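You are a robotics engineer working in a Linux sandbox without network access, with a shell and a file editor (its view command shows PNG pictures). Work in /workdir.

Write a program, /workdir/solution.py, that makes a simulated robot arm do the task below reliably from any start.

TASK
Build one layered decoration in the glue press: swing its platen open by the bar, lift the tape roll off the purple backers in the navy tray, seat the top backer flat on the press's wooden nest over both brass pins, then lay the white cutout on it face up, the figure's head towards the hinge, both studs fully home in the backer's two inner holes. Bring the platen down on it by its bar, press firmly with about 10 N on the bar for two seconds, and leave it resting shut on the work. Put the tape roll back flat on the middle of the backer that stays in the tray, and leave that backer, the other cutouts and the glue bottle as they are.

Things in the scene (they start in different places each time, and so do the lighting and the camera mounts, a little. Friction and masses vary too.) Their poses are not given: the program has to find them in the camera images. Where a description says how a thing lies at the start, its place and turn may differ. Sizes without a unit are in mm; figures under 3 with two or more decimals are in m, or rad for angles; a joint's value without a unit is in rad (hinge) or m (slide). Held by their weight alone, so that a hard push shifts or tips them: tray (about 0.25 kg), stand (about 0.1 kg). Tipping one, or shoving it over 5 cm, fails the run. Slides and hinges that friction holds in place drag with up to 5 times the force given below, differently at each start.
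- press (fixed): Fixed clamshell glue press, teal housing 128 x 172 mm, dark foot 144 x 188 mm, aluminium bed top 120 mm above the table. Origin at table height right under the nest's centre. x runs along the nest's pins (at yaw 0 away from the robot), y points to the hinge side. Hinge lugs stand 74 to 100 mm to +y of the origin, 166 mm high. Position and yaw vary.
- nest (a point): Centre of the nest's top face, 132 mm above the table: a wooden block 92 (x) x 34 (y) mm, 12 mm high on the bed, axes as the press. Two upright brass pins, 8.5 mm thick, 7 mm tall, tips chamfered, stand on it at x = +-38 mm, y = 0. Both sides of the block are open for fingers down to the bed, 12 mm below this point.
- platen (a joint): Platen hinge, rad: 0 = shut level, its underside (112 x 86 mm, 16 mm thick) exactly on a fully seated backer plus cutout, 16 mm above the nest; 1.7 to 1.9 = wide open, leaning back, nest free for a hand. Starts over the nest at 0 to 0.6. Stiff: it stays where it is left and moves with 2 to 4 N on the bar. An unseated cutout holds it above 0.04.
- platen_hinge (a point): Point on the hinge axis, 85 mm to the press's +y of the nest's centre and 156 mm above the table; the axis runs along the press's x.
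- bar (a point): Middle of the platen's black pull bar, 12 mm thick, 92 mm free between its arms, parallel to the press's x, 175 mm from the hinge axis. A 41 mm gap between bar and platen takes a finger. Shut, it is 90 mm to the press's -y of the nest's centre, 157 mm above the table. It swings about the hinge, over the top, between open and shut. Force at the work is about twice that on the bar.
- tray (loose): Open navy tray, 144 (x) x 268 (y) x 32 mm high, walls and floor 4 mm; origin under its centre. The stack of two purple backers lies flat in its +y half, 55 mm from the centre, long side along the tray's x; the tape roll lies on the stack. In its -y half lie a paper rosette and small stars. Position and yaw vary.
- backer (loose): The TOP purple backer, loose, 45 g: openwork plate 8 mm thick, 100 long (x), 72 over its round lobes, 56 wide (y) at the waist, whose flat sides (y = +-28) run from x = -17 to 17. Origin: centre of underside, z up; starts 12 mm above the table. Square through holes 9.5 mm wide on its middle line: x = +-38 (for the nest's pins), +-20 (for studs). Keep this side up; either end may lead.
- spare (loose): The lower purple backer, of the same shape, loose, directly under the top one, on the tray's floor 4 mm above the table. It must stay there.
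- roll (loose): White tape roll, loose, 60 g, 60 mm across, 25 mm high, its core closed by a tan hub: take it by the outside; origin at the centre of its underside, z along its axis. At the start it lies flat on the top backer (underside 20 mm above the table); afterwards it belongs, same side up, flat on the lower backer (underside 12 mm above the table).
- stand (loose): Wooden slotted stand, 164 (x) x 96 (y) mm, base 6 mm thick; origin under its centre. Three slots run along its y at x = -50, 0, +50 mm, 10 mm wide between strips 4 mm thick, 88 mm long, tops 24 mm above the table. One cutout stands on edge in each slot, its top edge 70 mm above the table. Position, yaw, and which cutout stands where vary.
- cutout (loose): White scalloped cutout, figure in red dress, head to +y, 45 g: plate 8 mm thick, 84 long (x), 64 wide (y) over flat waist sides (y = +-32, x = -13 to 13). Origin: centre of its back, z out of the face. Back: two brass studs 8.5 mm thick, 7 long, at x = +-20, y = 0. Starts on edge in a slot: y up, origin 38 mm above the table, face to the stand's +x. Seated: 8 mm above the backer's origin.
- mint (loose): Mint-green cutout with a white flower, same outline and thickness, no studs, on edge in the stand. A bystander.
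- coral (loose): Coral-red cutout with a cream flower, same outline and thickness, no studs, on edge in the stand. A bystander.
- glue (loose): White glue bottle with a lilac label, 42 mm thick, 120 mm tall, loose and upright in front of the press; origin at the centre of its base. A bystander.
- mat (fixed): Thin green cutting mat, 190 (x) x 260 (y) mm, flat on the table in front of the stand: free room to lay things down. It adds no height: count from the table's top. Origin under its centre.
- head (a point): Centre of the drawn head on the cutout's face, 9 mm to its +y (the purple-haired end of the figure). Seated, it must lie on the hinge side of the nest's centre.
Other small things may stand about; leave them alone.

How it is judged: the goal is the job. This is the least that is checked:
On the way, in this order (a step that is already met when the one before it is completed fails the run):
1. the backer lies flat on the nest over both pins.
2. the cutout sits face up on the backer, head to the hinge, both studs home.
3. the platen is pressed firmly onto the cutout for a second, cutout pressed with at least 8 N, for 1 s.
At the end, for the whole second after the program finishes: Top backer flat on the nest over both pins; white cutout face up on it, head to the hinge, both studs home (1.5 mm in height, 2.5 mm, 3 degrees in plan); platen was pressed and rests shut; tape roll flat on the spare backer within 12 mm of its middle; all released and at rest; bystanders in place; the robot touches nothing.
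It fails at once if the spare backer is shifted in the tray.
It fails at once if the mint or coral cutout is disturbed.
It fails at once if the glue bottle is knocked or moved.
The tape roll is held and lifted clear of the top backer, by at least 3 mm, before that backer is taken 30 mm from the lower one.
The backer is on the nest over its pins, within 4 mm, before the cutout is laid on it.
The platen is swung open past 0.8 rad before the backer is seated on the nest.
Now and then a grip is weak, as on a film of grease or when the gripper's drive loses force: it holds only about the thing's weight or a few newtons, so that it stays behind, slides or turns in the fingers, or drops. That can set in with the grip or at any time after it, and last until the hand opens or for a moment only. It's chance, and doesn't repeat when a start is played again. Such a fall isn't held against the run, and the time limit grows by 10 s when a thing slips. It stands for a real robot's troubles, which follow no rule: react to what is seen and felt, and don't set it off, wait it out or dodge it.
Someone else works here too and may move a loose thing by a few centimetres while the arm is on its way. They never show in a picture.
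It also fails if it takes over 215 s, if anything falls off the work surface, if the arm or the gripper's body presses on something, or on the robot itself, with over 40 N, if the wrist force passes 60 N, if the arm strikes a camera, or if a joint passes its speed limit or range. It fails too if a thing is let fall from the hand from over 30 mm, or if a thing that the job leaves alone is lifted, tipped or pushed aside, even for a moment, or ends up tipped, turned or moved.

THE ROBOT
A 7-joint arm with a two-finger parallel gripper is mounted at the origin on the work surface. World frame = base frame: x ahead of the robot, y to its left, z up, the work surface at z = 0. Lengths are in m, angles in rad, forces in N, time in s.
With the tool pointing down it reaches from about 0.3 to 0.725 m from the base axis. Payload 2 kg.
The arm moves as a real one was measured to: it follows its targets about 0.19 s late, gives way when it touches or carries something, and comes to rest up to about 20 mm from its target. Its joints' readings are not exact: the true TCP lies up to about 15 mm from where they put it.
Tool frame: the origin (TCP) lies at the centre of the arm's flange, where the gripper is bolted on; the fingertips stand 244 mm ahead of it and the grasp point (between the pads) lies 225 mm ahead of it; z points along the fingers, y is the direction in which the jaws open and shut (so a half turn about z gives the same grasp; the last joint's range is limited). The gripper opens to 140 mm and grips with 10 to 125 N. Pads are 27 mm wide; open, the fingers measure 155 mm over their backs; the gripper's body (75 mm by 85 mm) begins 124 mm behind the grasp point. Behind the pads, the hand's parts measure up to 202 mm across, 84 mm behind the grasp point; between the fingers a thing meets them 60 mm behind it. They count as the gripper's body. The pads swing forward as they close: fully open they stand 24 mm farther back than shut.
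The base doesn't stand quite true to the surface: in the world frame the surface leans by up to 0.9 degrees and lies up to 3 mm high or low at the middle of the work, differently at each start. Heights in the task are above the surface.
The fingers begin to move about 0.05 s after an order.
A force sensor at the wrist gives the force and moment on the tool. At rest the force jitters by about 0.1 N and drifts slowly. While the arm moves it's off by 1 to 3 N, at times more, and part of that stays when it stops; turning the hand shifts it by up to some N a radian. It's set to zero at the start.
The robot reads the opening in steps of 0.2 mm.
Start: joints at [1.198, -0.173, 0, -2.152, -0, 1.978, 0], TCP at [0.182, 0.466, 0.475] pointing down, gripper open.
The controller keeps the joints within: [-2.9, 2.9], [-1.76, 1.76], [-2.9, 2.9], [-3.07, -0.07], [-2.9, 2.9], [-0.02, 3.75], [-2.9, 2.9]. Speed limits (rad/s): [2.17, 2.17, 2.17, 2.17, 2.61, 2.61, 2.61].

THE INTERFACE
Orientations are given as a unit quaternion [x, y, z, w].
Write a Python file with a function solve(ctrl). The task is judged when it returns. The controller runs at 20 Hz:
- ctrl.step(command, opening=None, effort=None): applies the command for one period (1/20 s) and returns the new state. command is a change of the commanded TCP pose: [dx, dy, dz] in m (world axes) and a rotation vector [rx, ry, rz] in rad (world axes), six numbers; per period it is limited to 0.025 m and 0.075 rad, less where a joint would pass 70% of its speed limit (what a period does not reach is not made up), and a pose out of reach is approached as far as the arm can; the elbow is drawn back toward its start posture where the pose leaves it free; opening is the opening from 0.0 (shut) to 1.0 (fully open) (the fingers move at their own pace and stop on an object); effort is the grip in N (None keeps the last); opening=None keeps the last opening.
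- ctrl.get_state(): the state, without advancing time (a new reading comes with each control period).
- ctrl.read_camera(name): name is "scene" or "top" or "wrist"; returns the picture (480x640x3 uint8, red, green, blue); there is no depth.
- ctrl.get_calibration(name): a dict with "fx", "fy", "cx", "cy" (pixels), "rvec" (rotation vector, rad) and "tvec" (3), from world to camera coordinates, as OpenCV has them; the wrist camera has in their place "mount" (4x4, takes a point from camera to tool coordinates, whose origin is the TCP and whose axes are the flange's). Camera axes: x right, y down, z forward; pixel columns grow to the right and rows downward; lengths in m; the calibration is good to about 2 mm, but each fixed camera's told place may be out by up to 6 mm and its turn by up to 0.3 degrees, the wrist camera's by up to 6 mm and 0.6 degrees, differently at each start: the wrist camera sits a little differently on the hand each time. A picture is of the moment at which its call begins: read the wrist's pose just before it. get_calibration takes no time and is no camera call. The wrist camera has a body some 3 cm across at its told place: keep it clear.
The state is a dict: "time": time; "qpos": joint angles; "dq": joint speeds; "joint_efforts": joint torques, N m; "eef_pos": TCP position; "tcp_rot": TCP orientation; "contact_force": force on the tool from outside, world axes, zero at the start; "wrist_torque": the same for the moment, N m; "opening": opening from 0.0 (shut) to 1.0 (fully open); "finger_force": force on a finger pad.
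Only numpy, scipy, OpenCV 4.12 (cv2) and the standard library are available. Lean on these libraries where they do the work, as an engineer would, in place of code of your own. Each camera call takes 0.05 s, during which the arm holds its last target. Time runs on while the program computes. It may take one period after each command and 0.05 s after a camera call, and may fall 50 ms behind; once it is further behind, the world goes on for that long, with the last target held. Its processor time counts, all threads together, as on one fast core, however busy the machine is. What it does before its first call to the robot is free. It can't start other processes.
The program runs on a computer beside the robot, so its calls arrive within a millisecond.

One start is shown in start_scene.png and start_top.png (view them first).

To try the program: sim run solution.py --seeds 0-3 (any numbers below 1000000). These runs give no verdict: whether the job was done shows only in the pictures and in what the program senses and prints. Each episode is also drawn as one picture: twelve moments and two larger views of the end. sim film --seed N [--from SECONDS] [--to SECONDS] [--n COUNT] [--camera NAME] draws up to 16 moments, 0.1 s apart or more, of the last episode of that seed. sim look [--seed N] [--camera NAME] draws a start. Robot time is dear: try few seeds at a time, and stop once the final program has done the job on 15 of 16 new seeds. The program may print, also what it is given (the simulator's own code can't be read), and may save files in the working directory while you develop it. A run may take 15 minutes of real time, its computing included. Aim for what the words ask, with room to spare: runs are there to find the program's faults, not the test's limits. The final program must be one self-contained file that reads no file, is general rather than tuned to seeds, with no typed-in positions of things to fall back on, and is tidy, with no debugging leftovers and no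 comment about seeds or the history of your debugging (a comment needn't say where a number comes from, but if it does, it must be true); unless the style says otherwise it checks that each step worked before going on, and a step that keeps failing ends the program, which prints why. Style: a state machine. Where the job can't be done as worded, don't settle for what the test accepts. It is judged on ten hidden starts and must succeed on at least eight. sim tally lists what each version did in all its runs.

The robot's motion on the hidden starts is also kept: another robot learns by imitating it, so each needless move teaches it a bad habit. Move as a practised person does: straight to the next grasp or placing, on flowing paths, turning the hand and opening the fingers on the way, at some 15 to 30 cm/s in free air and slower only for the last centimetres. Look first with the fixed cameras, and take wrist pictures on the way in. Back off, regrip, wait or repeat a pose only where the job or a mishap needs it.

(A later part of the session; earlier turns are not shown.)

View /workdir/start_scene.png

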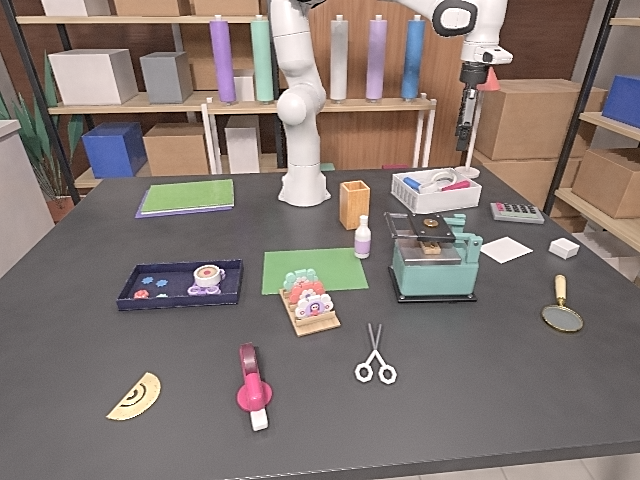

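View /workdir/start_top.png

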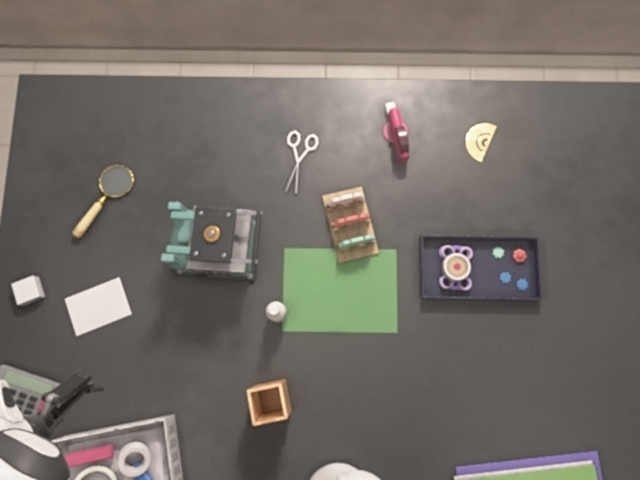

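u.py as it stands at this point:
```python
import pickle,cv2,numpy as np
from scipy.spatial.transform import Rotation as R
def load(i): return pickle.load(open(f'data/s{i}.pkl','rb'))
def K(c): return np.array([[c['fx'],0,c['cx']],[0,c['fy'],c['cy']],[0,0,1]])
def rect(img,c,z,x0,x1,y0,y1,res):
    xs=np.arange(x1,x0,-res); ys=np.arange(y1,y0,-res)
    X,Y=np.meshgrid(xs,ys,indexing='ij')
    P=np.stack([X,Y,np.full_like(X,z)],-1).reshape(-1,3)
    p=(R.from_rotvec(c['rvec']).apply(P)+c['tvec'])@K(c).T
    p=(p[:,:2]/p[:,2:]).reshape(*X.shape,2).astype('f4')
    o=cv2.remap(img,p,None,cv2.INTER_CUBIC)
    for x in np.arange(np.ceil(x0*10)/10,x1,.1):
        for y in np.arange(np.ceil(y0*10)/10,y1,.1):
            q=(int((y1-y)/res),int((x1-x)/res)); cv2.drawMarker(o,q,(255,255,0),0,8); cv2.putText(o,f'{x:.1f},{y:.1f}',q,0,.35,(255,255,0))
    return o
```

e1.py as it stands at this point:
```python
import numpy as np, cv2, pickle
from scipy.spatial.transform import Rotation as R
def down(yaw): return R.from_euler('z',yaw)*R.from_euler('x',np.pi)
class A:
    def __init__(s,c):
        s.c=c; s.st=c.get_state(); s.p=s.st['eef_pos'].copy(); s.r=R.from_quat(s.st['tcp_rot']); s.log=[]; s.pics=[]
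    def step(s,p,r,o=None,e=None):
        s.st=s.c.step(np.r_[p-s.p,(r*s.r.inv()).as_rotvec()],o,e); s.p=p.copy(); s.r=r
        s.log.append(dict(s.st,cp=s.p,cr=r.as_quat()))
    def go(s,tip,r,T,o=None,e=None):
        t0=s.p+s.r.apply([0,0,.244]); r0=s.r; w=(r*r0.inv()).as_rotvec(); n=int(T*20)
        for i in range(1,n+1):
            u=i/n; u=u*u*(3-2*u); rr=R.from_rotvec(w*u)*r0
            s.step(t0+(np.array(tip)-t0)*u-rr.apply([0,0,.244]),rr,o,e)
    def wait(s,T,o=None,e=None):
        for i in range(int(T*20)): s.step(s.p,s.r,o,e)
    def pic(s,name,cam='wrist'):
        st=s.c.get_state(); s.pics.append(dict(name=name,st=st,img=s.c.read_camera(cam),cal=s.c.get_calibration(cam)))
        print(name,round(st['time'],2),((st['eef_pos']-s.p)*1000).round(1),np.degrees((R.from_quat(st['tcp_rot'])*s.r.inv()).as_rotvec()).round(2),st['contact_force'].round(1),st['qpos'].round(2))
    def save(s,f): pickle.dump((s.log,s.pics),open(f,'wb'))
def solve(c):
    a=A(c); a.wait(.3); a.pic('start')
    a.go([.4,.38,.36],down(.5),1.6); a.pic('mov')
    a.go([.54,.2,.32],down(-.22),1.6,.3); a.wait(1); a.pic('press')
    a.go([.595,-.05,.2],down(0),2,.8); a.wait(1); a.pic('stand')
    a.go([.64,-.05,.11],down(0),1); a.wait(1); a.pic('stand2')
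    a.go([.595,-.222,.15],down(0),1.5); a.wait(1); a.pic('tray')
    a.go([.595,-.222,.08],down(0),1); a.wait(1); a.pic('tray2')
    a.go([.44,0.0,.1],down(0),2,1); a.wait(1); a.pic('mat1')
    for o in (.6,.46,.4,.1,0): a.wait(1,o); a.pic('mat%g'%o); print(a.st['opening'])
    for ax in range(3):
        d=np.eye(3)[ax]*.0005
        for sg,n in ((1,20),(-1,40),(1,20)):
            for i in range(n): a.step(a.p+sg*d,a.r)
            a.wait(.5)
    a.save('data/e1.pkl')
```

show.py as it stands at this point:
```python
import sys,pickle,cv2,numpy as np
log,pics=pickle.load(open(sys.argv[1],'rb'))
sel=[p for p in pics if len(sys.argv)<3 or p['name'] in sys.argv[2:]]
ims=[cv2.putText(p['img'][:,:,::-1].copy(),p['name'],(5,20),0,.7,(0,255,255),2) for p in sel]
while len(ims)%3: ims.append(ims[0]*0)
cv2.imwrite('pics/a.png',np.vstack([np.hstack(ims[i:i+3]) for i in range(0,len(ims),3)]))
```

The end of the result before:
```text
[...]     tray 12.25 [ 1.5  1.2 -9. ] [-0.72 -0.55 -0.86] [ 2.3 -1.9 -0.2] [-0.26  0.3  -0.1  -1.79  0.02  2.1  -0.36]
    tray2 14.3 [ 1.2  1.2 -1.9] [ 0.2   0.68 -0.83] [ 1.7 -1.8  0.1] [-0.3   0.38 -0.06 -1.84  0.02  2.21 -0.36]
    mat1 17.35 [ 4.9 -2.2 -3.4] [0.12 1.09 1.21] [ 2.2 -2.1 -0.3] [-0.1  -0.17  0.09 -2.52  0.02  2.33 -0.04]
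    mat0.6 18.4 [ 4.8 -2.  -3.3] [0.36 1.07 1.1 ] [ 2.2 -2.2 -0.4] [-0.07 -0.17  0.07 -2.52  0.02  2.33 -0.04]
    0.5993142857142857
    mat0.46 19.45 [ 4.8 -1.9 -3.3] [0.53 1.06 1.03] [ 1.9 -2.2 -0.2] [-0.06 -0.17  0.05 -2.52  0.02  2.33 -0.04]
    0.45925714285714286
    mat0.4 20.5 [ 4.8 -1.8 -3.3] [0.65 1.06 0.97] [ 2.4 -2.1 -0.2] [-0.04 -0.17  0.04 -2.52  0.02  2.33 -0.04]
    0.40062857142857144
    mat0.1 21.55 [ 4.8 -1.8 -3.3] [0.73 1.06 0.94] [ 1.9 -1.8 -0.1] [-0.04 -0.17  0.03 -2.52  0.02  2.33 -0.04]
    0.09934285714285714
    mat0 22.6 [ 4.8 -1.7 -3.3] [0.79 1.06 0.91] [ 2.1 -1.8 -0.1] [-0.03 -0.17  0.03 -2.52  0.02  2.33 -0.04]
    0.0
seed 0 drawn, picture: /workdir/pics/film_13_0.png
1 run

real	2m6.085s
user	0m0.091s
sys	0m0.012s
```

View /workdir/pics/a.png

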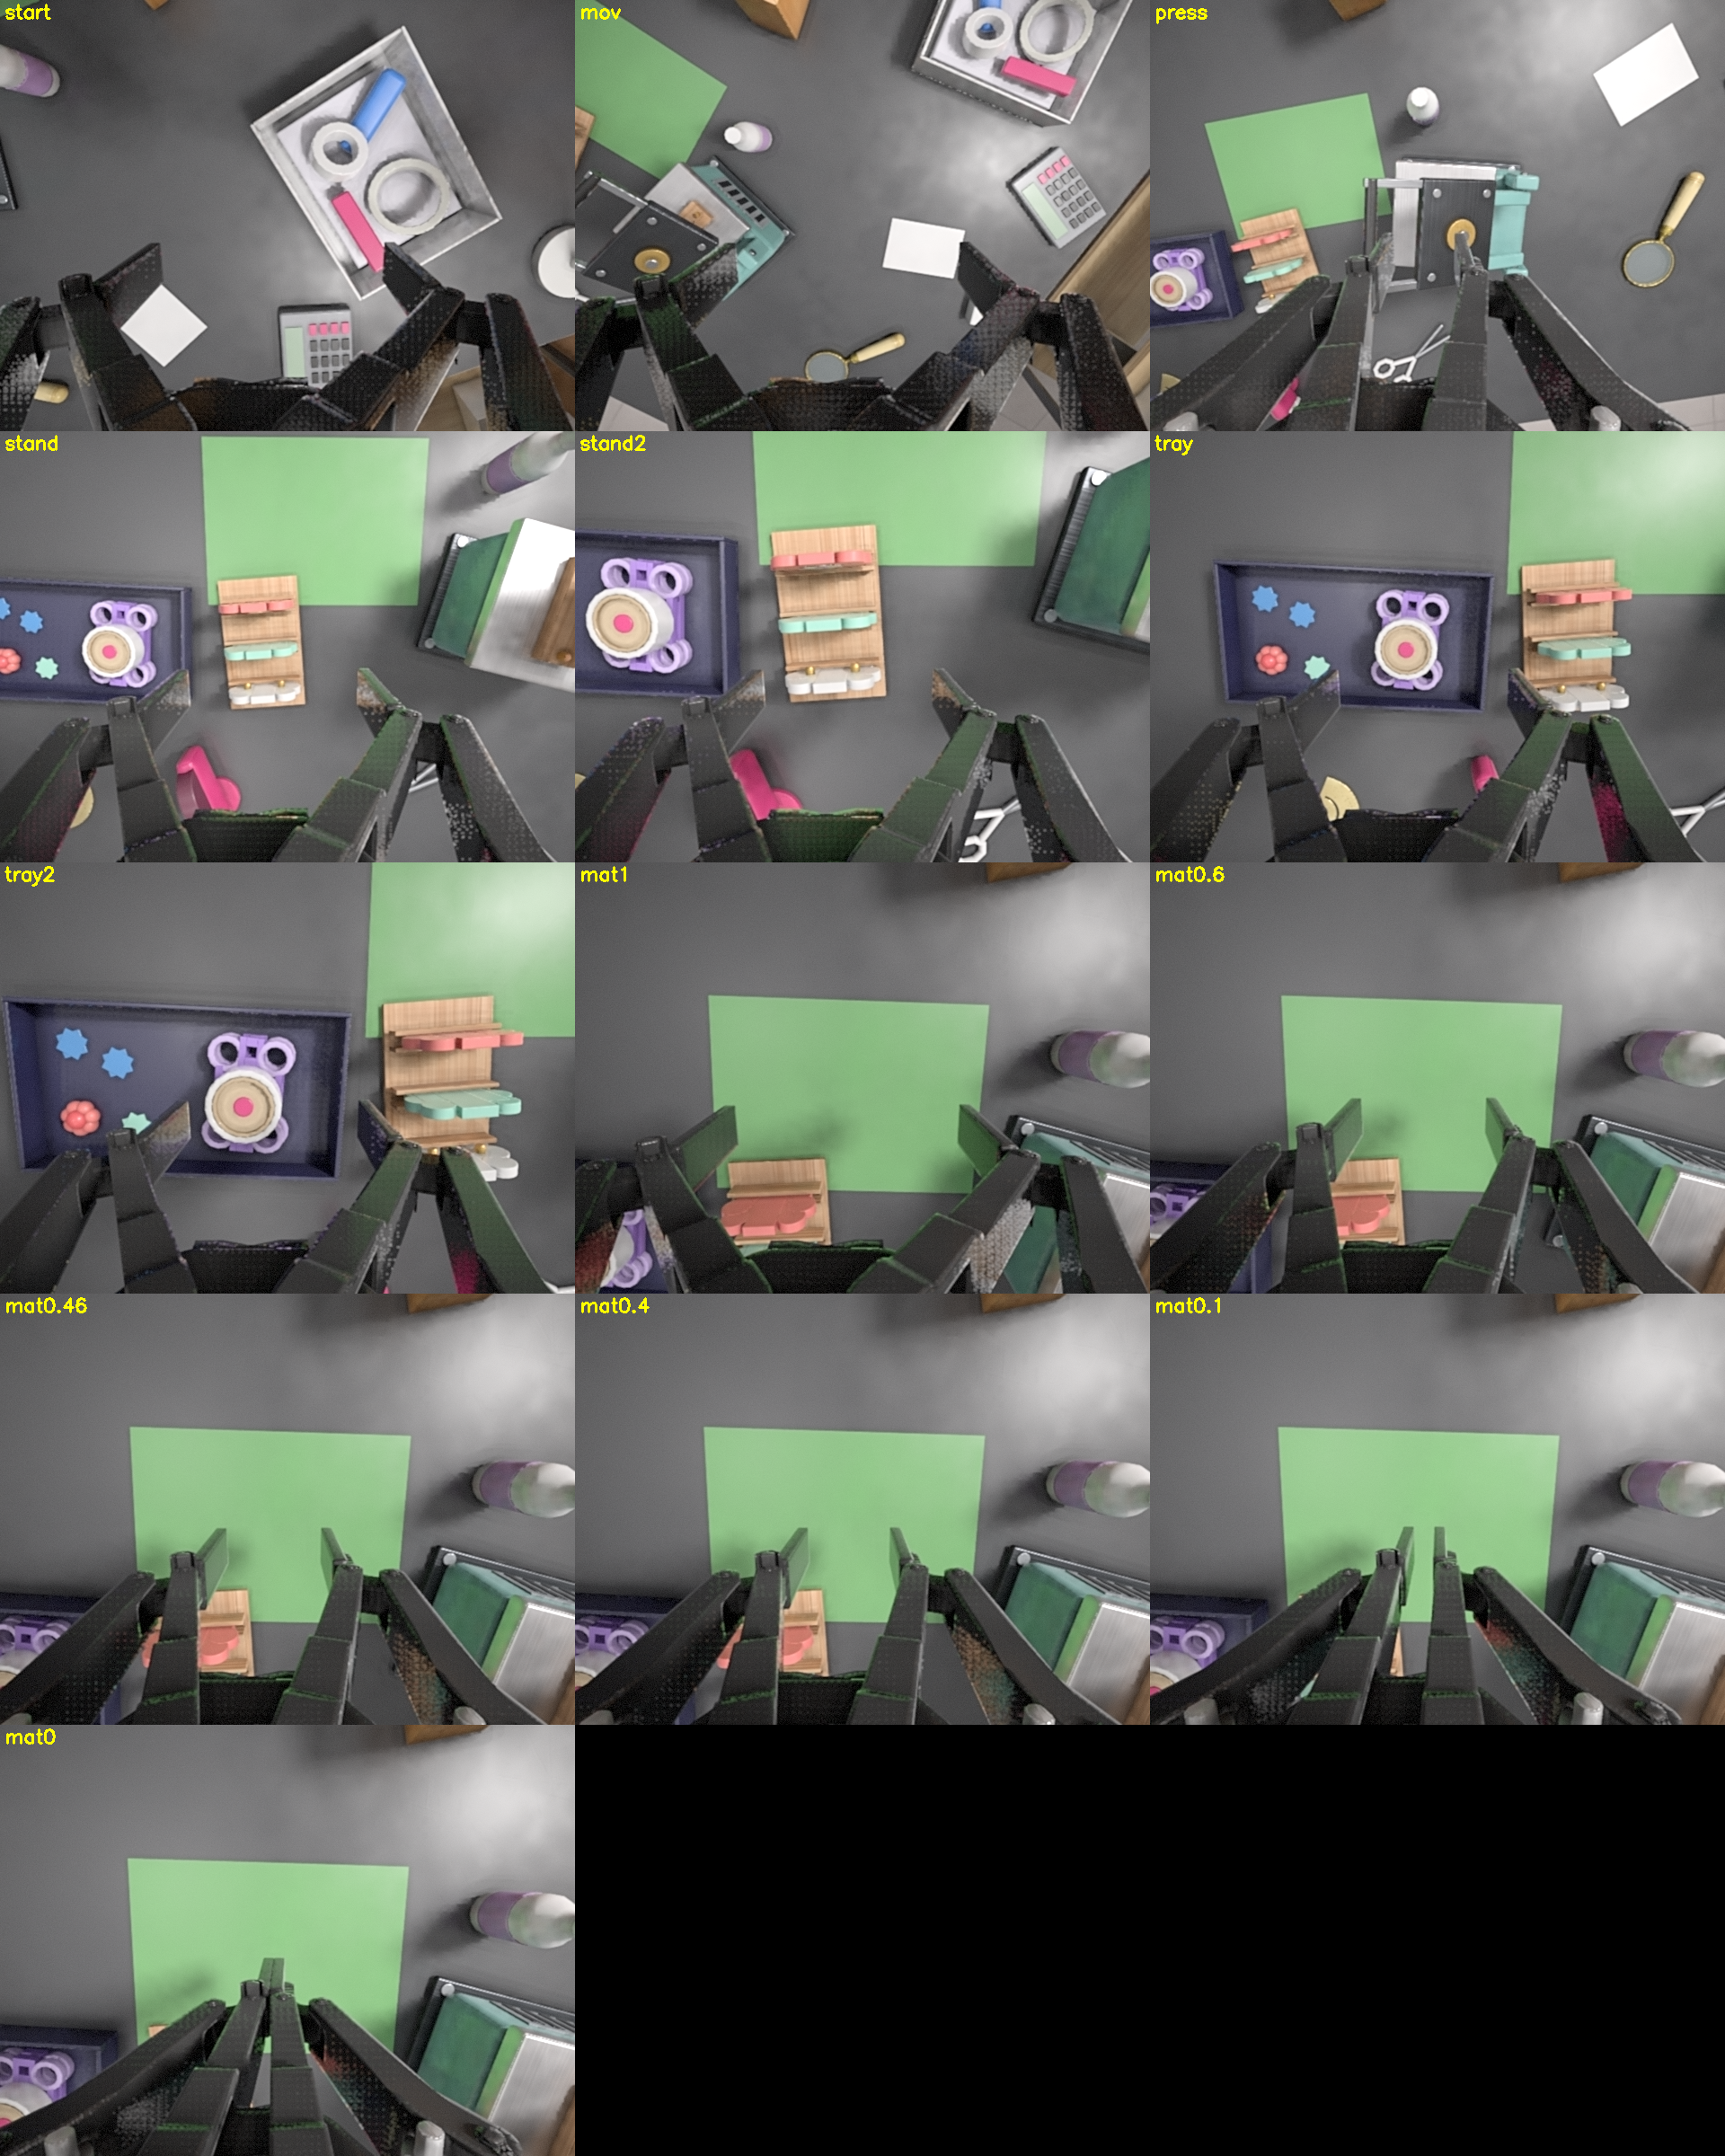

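```bash
cd /workdir; cat >> u.py <<'E'
def plot(series,f='pics/p.png',W=1600,H=260):
    out=[]
    for name,t,Y in series:
        Y=np.array(Y).reshape(len(t),-1); t=np.array(t); im=np.full((H,W,3),255,'u1'); lo,hi=Y.min(),Y.max()+1e-9
        for s in np.arange(np.ceil(t[0]),t[-1],max(1,int((t[-1]-t[0])/30))):
            x=int((s-t[0])/(t[-1]-t[0])*(W-1)); cv2.line(im,(x,0),(x,H),(225,225,225)); cv2.putText(im,'%d'%s,(x,H-3),0,.4,(0,0,0))
        st=10**np.floor(np.log10((hi-lo)/2)); st*= 1 if (hi-lo)/st<8 else 2
        for v in np.arange(np.ceil(lo/st)*st,hi,st):
            y=int((hi-v)/(hi-lo)*(H-20)+10); cv2.line(im,(0,y),(W,y),(215,215,215)); cv2.putText(im,'%.4g'%v,(W-45,y),0,.4,(0,0,0))
        for k in range(Y.shape[1]):
            cv2.polylines(im,[np.c_[(t-t[0])/(t[-1]-t[0])*(W-1),(hi-Y[:,k])/(hi-lo)*(H-20)+10].astype('i4')],False,[(0,0,255),(0,160,0),(255,0,0),(150,150,255),(120,220,120),(255,180,150),(0,0,0)][k%7],1,16)
        cv2.putText(im,name,(5,15),0,.6,(0,0,0)); im[-1]=0; out.append(im)
    cv2.imwrite(f,np.vstack(out))
E
cat > t.py <<'E'
from u import *
log,pics=pickle.load(open('data/e1.pkl','rb'))
g=lambda k:np.array([l[k] for l in log]); t=g('time')
r=R.from_quat(g('tcp_rot')); rc=R.from_quat(g('cr'))
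tip=g('eef_pos')+r.apply([0,0,.244]); tc=g('cp')+rc.apply([0,0,.244])
m=t>23
plot([('tip',t[m],1000*np.c_[tip[m]-tip[m][0],tc[m]-tc[m][0]]),('dq',t[m],1000*(g('qpos')[m]-g('qpos')[m][0])),('F',t,g('contact_force')),('tip err',t[~m],1000*(tip-tc)[~m]),('open',t,g('opening'))])
P={p['name']:p for p in pics}
z=lambda n,x,y,w,h,s:cv2.resize(P[n]['img'][y:y+h,x:x+w,::-1],None,fx=s,fy=s,interpolation=cv2.INTER_CUBIC)
cv2.imwrite('pics/a.png',np.vstack([np.hstack([z('tray2',190,175,180,165,5),z('stand2',200,150,180,165,5)]),np.hstack([z('press',230,160,220,165,5),z('mat0.46',220,230,140,165,5)])]))
E
python3 t.py
```

View /workdir/pics/p.png

View /workdir/pics/a.png

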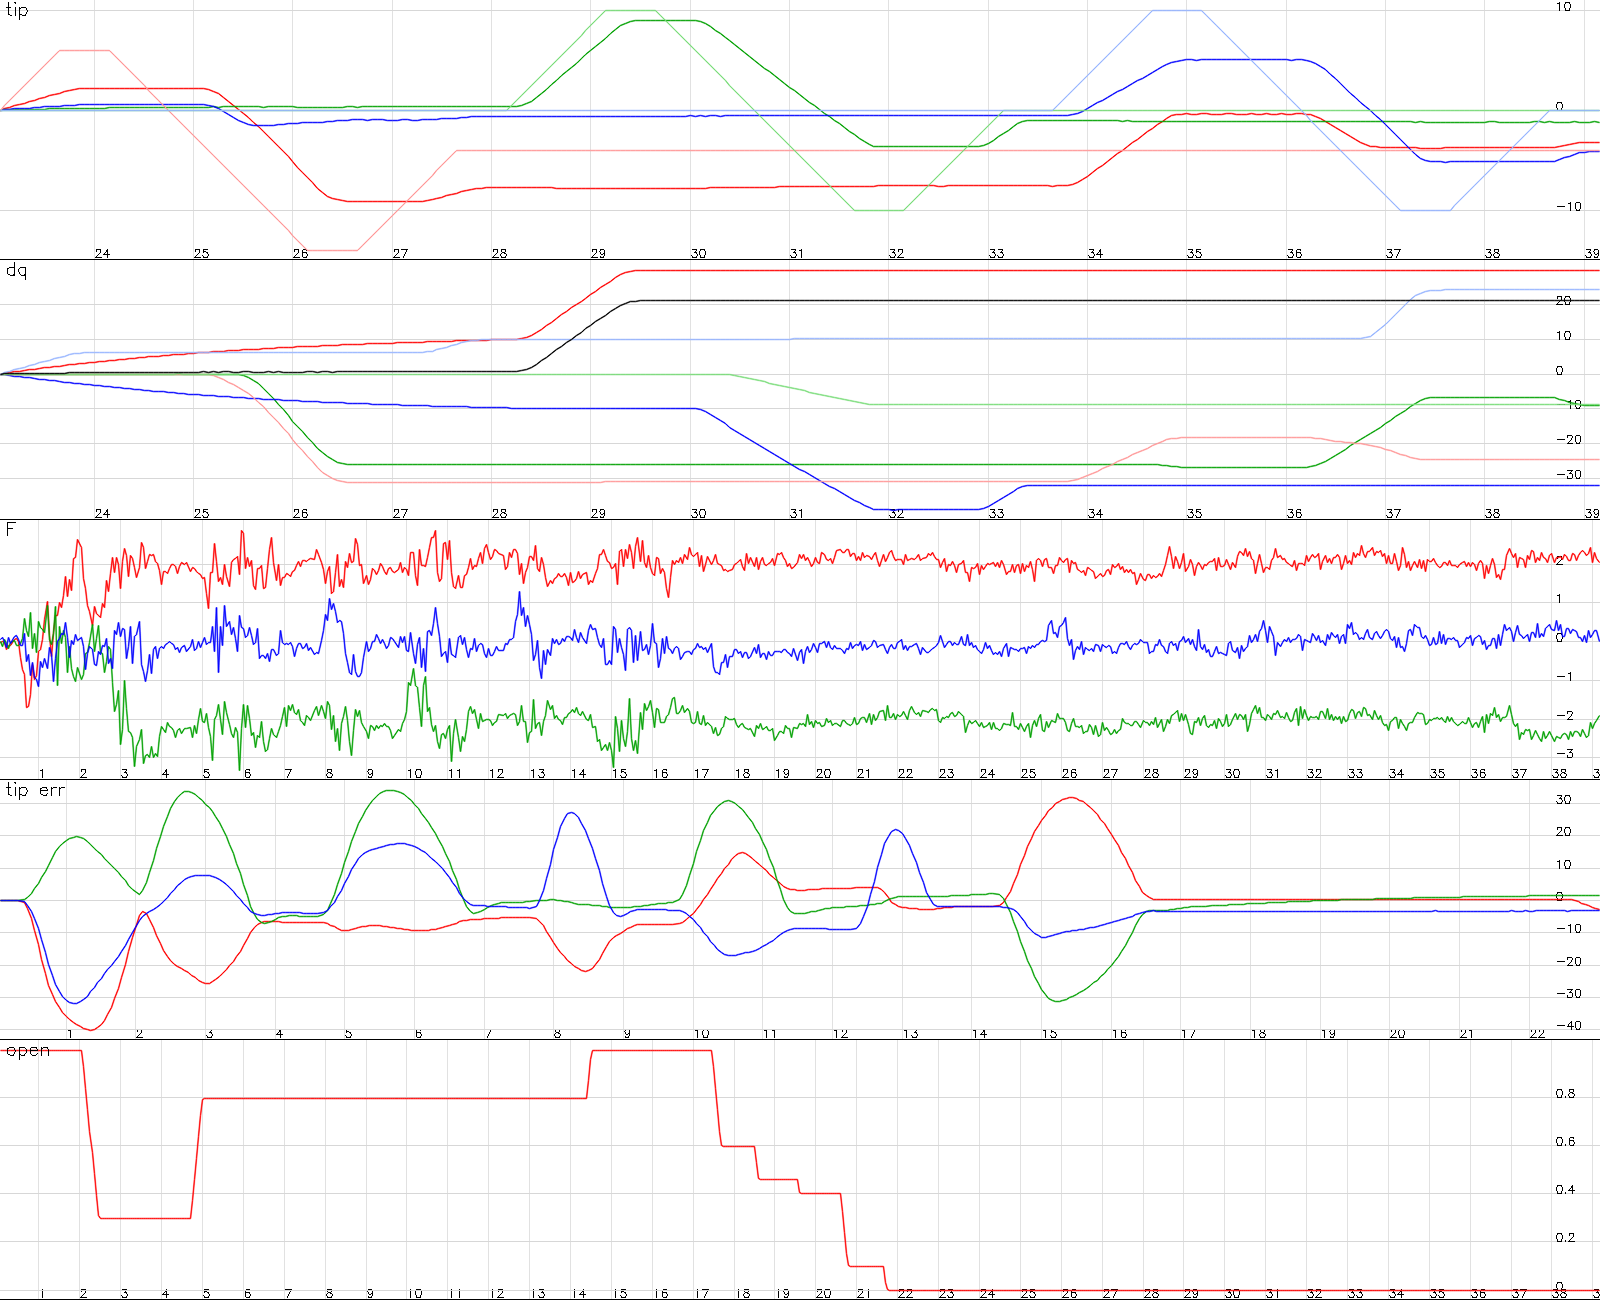

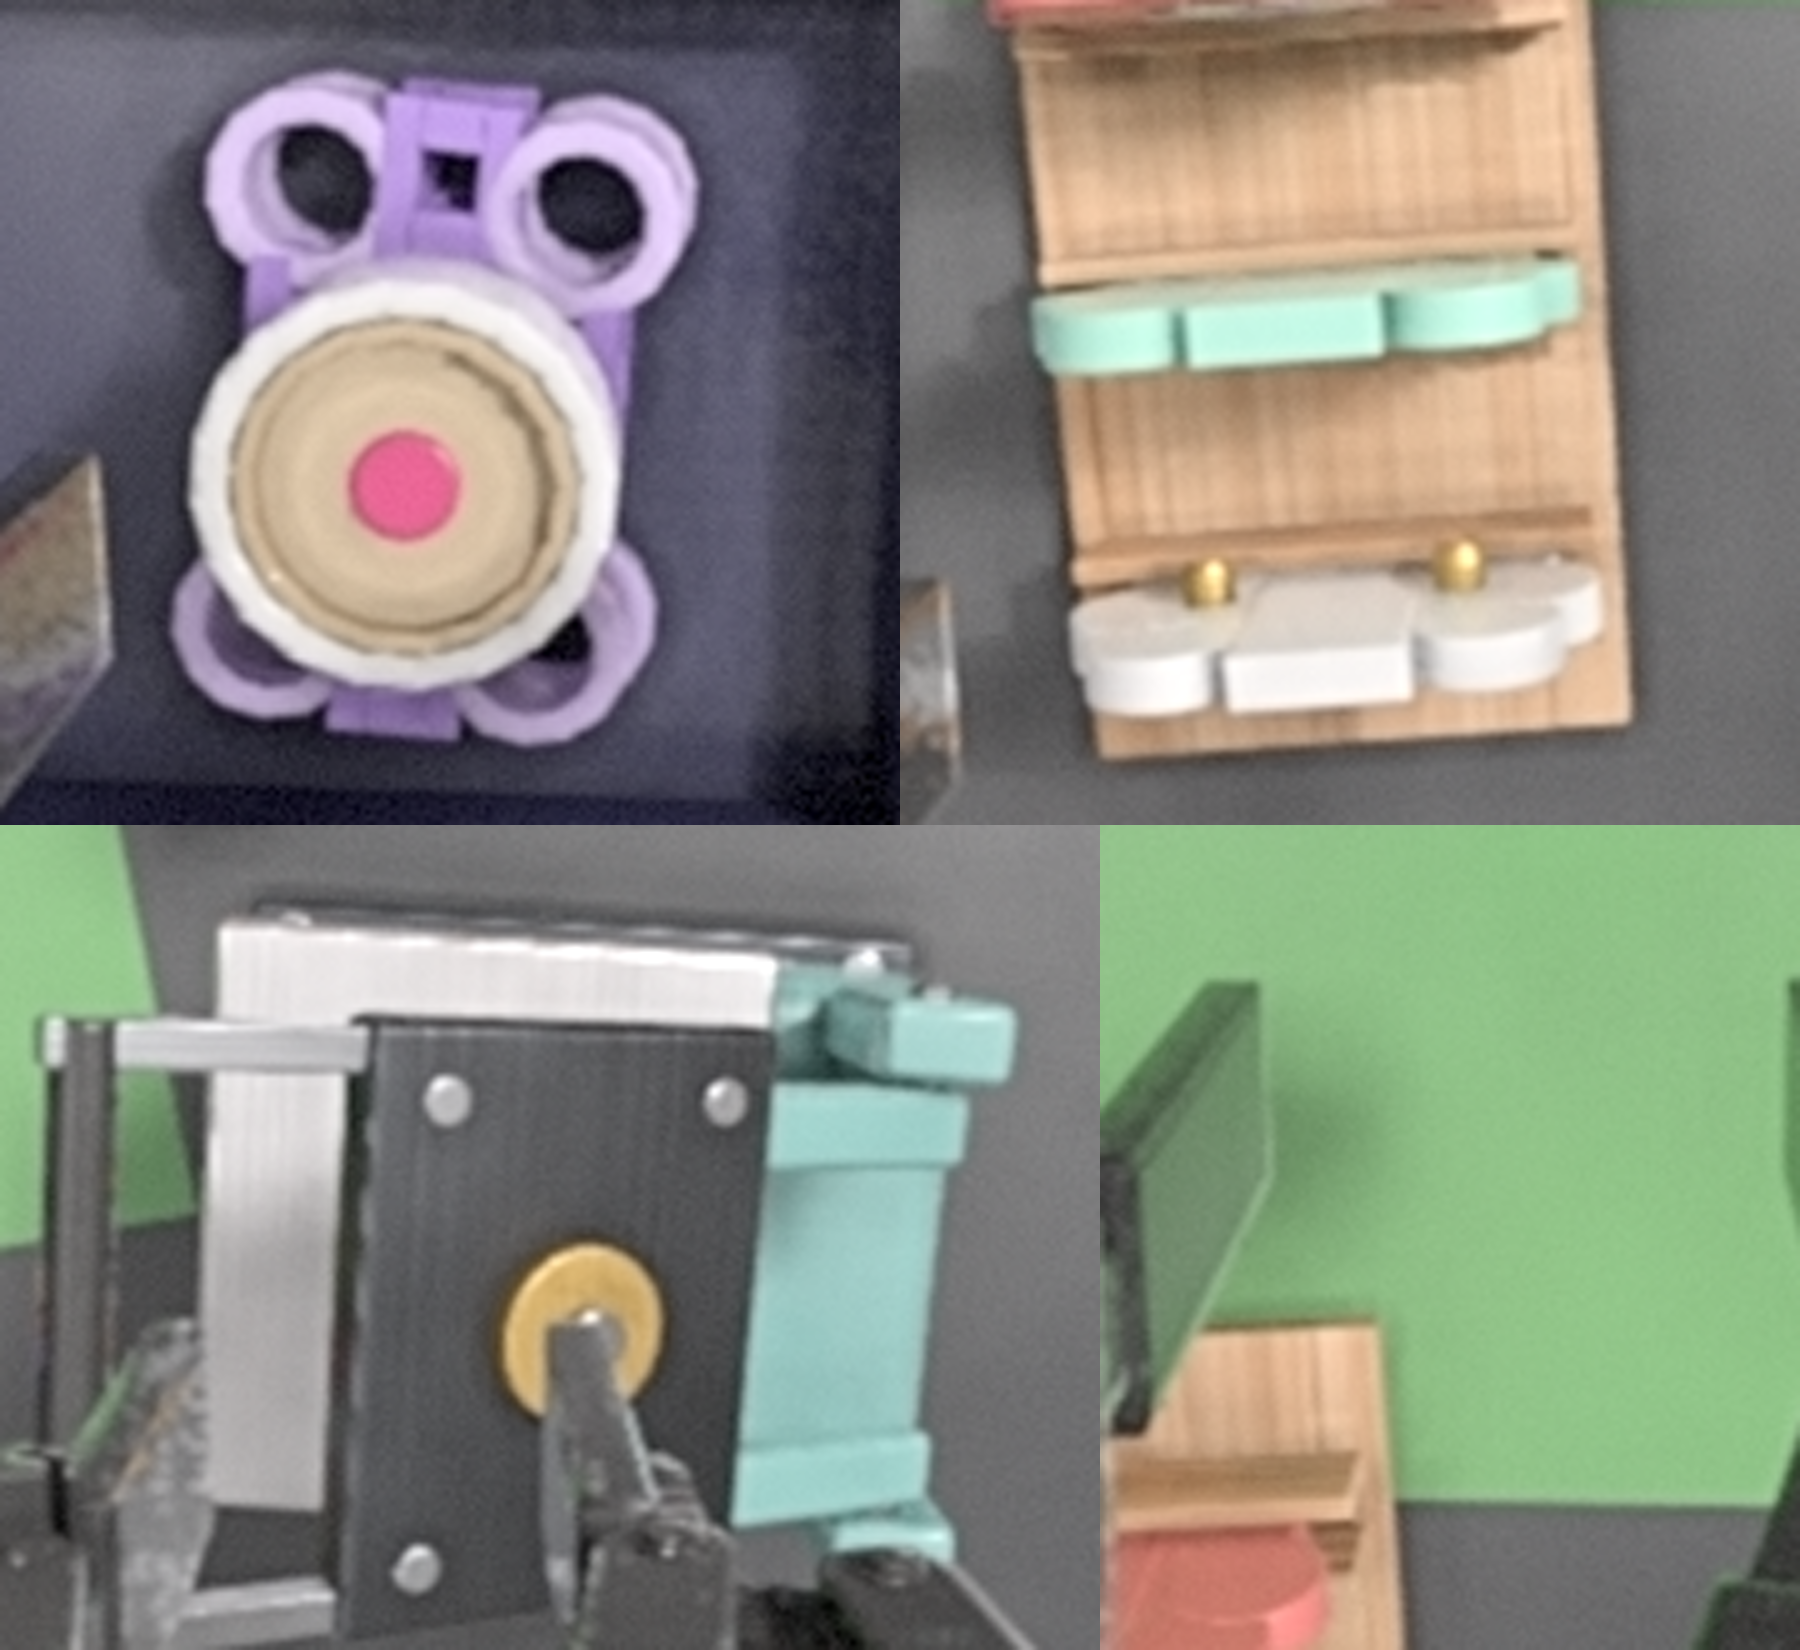

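```bash
cd /workdir; cat > kin.py <<'E'
import numpy as np
from scipy.spatial.transform import Rotation as R
DH=[(0,.333,0),(0,0,-np.pi/2),(0,.316,np.pi/2),(.0825,0,np.pi/2),(-.0825,.384,-np.pi/2),(0,0,np.pi/2),(.088,.107,np.pi/2)]
Q0=np.array([1.198,-.173,0,-2.152,0,1.978,0])
def frames(q):
    T=np.eye(4);o=[]
    for (a,d,al),t in zip(DH,q):
        ca,sa,c,s=np.cos(al),np.sin(al),np.cos(t),np.sin(t)
        T=T@np.array([[c,-s,0,a],[s*ca,c*ca,-sa,-d*sa],[s*sa,c*sa,ca,d*ca],[0,0,0,1]]);o.append(T)
    return np.array(o)
def fkj(q):
    F=frames(q);z=F[:,:3,2]
    return F[-1],np.vstack([np.cross(z,F[-1,:3,3]-F[:,:3,3]).T,z.T])
def ik(q,p,r,g=0.,q0=Q0,n=3):
    q=q.copy()
    for i in range(n):
        T,J=fkj(q); e=np.r_[p-T[:3,3],R.from_matrix(r@T[:3,:3].T).as_rotvec()]
        Jp=J.T@np.linalg.inv(J@J.T+1e-6*np.eye(6)); q+=Jp@e
        if i==0: q+=g*(np.eye(7)-Jp@J)@(q0-q)
    return q
E
cat > t.py <<'E'
from u import *; from kin import *
log,pics=pickle.load(open('data/e1.pkl','rb'))
g=lambda k:np.array([l[k] for l in log]); t=g('time'); q=g('qpos')
print(np.abs(np.array([fkj(x)[0][:3,3] for x in q])-g('eef_pos')).max(0), (R.from_matrix(fkj(q[200])[0][:3,:3])*R.from_quat(log[200]['tcp_rot']).inv()).as_rotvec())
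for gain in (.01,.015,.02,.025,.03,.05):
    qc=[q[0]]
    for l in log: qc.append(ik(qc[-1],l['cp'],R.from_quat(l['cr']).as_matrix(),gain))
    qc=np.array(qc[1:]); print(gain,np.sqrt(((qc[:-3]-q[3:])**2).mean(0)).round(4))
    if gain==.02: Q=qc
m=t>23; tau=g('joint_efforts')
plot([('e%d'%i,t,np.clip(1000*(Q-q)[:,i],-60,60)) for i in range(7)],H=200)
plot([('tau%d'%i,t[m],np.c_[tau[m,i]-tau[m,i].mean(),50*(Q-q)[m,i],50*(q[m,i]-q[m,i][0])]) for i in range(7)],'pics/a.png',H=200)
E
python3 t.py
```

View /workdir/pics/p.png

View /workdir/pics/a.png

```text
[8.08278650e-07 1.06536116e-06 3.39998380e-05] [-1.74796430e-15 -1.42437060e-17  2.69593646e-16]
0.01 [0.4867 0.0423 0.4958 0.0227 0.1692 0.0201 0.1346]
0.015 [0.4896 0.0424 0.4982 0.0227 0.1695 0.0199 0.1352]
0.02 [0.4915 0.0424 0.4998 0.0227 0.1696 0.0198 0.1355]
0.025 [0.4927 0.0425 0.5008 0.0226 0.1697 0.0197 0.1356]
0.03 [0.4936 0.0425 0.5016 0.0226 0.1697 0.0196 0.1357]
0.05 [0.4956 0.0426 0.5032 0.0226 0.1697 0.0195 0.136 ]
```

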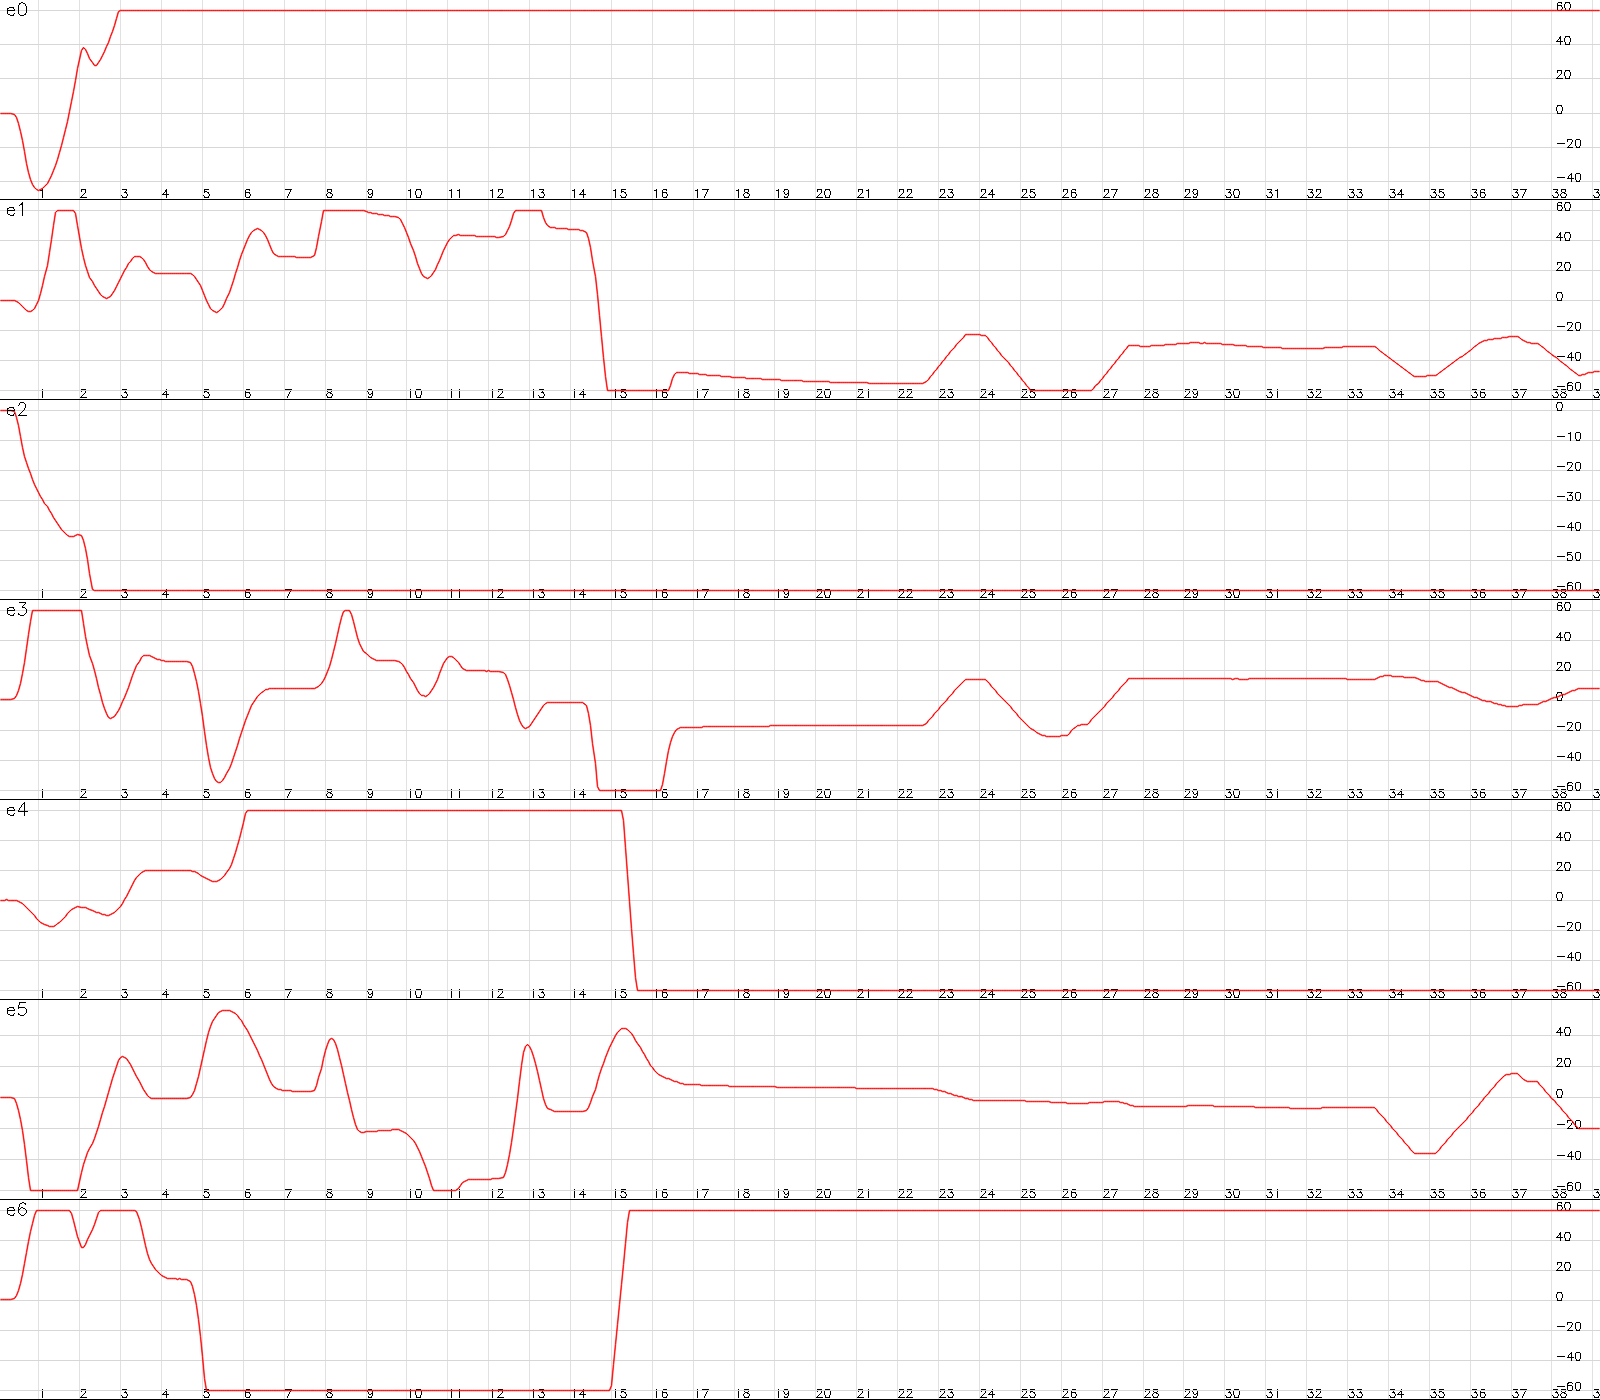

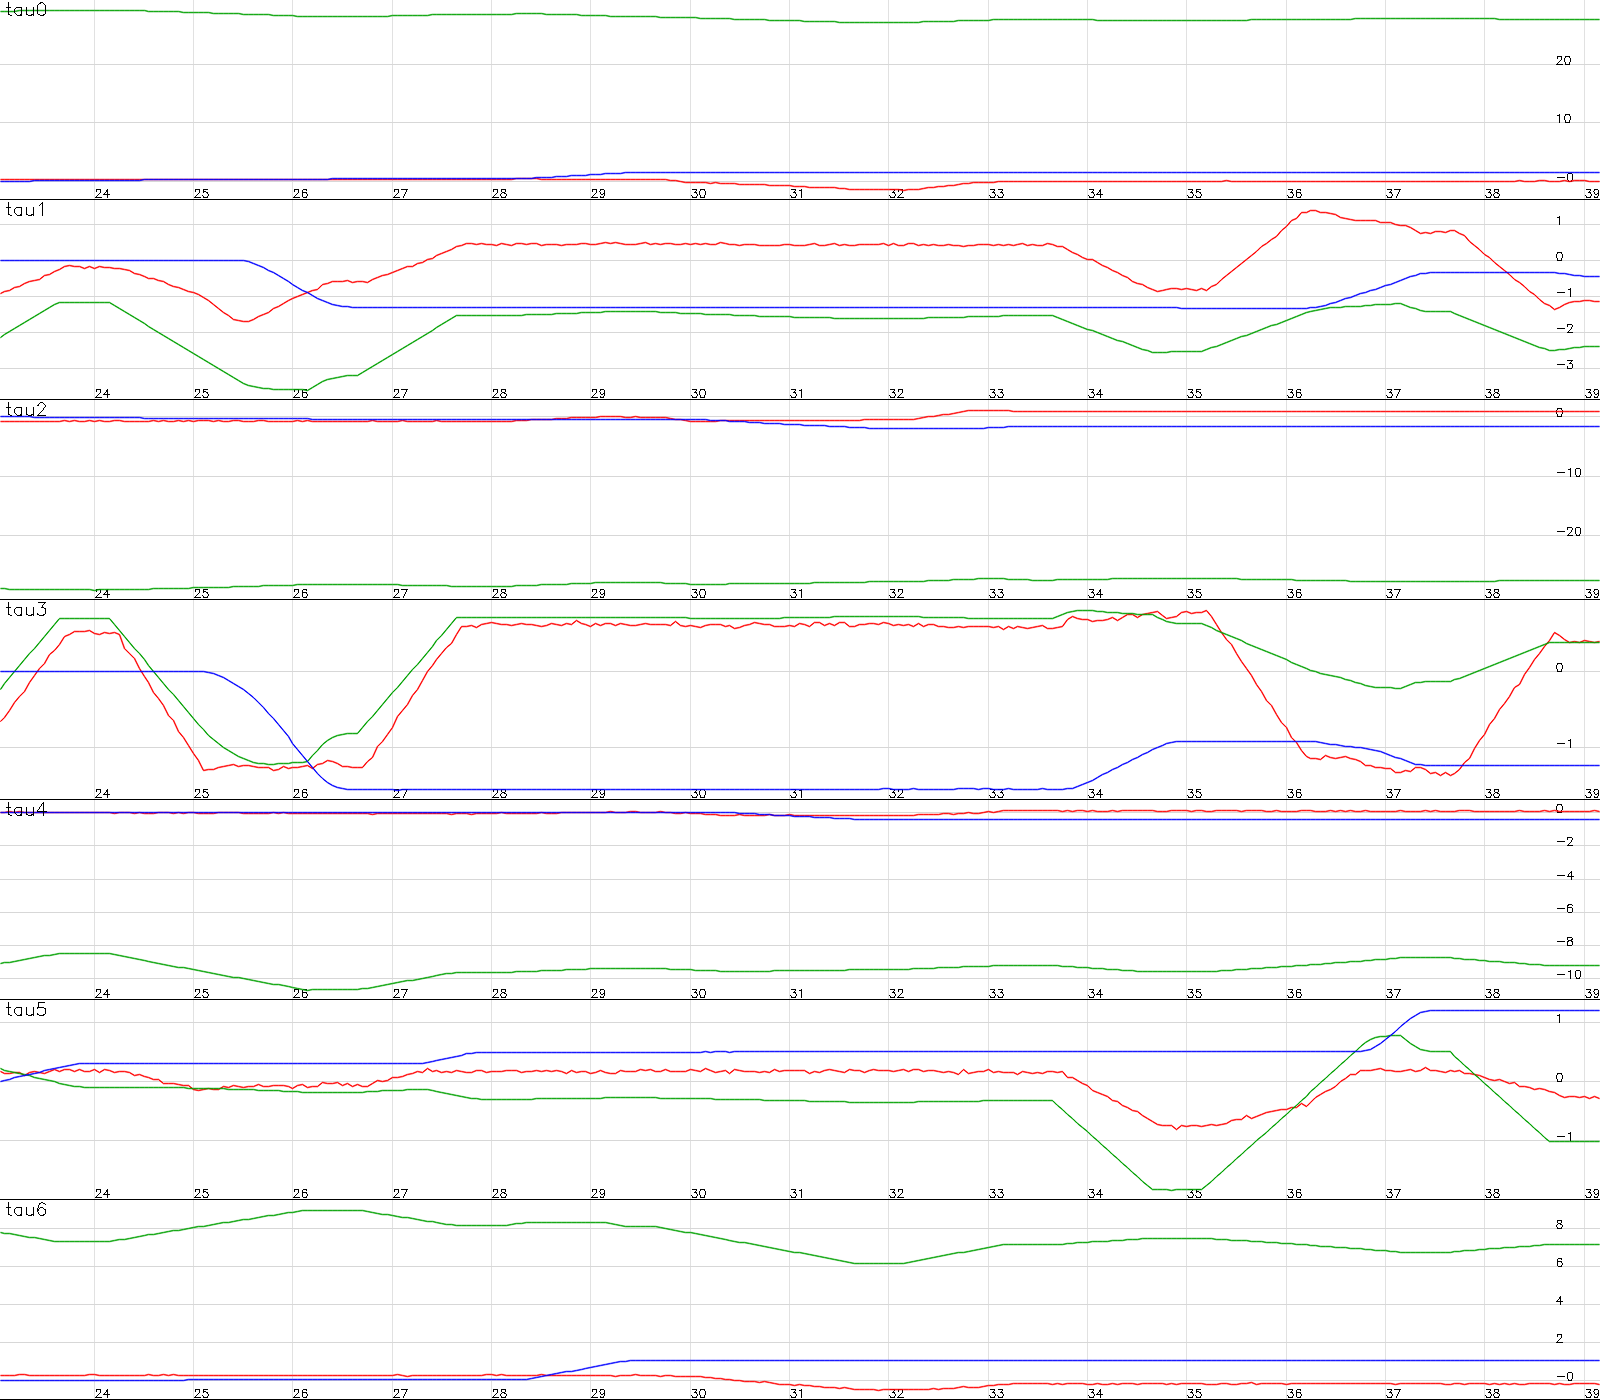

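```bash
cd /workdir; cat > t.py <<'E'
from u import *; from kin import *
log,pics=pickle.load(open('data/e1.pkl','rb'))
g=lambda k:np.array([l[k] for l in log]); t=g('time'); q=g('qpos'); tau=g('joint_efforts'); dq=g('dq')
RC=R.from_quat(g('cr')).as_matrix(); CP=g('cp')
def run(gain,w):
    qc=[q[0]]
    for p,r in zip(CP,RC): qc.append(ik(qc[-1],p,r,gain,qc[-1]+w*(Q0-qc[-1])))
    return np.array(qc[1:])
for w in ([0,0,1,0,0,0,0],[0,1,1,1,1,1,0],[0,1,1,1,1,1,1],[0,0,1,0,1,0,0]):
  for gain in (.02,.03,.04,.05,.06,.1):
    qc=run(gain,np.array(w)); print(w,gain,np.sqrt(((qc[:-3]-q[3:])**2).mean(0)).round(4))
E
python3 t.py
```

```text
[0, 0, 1, 0, 0, 0, 0] 0.02 [0.042  0.0196 0.0467 0.0226 0.0239 0.0181 0.0331]
[0, 0, 1, 0, 0, 0, 0] 0.03 [0.0108 0.0195 0.0106 0.0226 0.0168 0.018  0.0291]
[0, 0, 1, 0, 0, 0, 0] 0.04 [0.0218 0.0195 0.019  0.0226 0.0158 0.018  0.0281]
[0, 0, 1, 0, 0, 0, 0] 0.05 [0.0355 0.0194 0.0334 0.0226 0.0163 0.018  0.0279]
[0, 0, 1, 0, 0, 0, 0] 0.06 [0.0456 0.0194 0.0439 0.0226 0.017  0.018  0.0279]
[0, 0, 1, 0, 0, 0, 0] 0.1 [0.0675 0.0194 0.0664 0.0226 0.0187 0.018  0.0283]
[0, 1, 1, 1, 1, 1, 0] 0.02 [0.0327 0.0196 0.0373 0.0226 0.021  0.018  0.0313]
[0, 1, 1, 1, 1, 1, 0] 0.03 [0.0098 0.0195 0.0091 0.0226 0.0161 0.018  0.0284]
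[0, 1, 1, 1, 1, 1, 0] 0.04 [0.0252 0.0195 0.0231 0.0226 0.016  0.018  0.0278]
[0, 1, 1, 1, 1, 1, 0] 0.05 [0.0382 0.0194 0.0365 0.0226 0.0168 0.018  0.0278]
[0, 1, 1, 1, 1, 1, 0] 0.06 [0.0477 0.0194 0.0463 0.0226 0.0174 0.018  0.0279]
[0, 1, 1, 1, 1, 1, 0] 0.1 [0.0686 0.0194 0.0676 0.0226 0.0189 0.018  0.0283]
[0, 1, 1, 1, 1, 1, 1] 0.02 [0.0287 0.0198 0.0344 0.0226 0.0193 0.018  0.0294]
[0, 1, 1, 1, 1, 1, 1] 0.03 [0.0214 0.0196 0.0236 0.0226 0.0172 0.0179 0.0274]
[0, 1, 1, 1, 1, 1, 1] 0.04 [0.0357 0.0195 0.0365 0.0226 0.0187 0.0179 0.0273]
[0, 1, 1, 1, 1, 1, 1] 0.05 [0.0475 0.0195 0.0482 0.0226 0.0201 0.0179 0.0276]
[0, 1, 1, 1, 1, 1, 1] 0.06 [0.0564 0.0194 0.0571 0.0226 0.0212 0.0179 0.0279]
[0, 1, 1, 1, 1, 1, 1] 0.1 [0.0763 0.0194 0.0771 0.0226 0.0234 0.0179 0.0287]
[0, 0, 1, 0, 1, 0, 0] 0.02 [0.0372 0.0196 0.0418 0.0226 0.0225 0.0181 0.0322]
[0, 0, 1, 0, 1, 0, 0] 0.03 [0.01   0.0195 0.0093 0.0226 0.0165 0.018  0.0288]
[0, 0, 1, 0, 1, 0, 0] 0.04 [0.0236 0.0195 0.0211 0.0226 0.016  0.018  0.028 ]
[0, 0, 1, 0, 1, 0, 0] 0.05 [0.037  0.0194 0.0351 0.0226 0.0166 0.018  0.0279]
[0, 0, 1, 0, 1, 0, 0] 0.06 [0.0468 0.0194 0.0452 0.0226 0.0173 0.018  0.028 ]
[0, 0, 1, 0, 1, 0, 0] 0.1 [0.0681 0.0194 0.0671 0.0226 0.0188 0.018  0.0284]
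```

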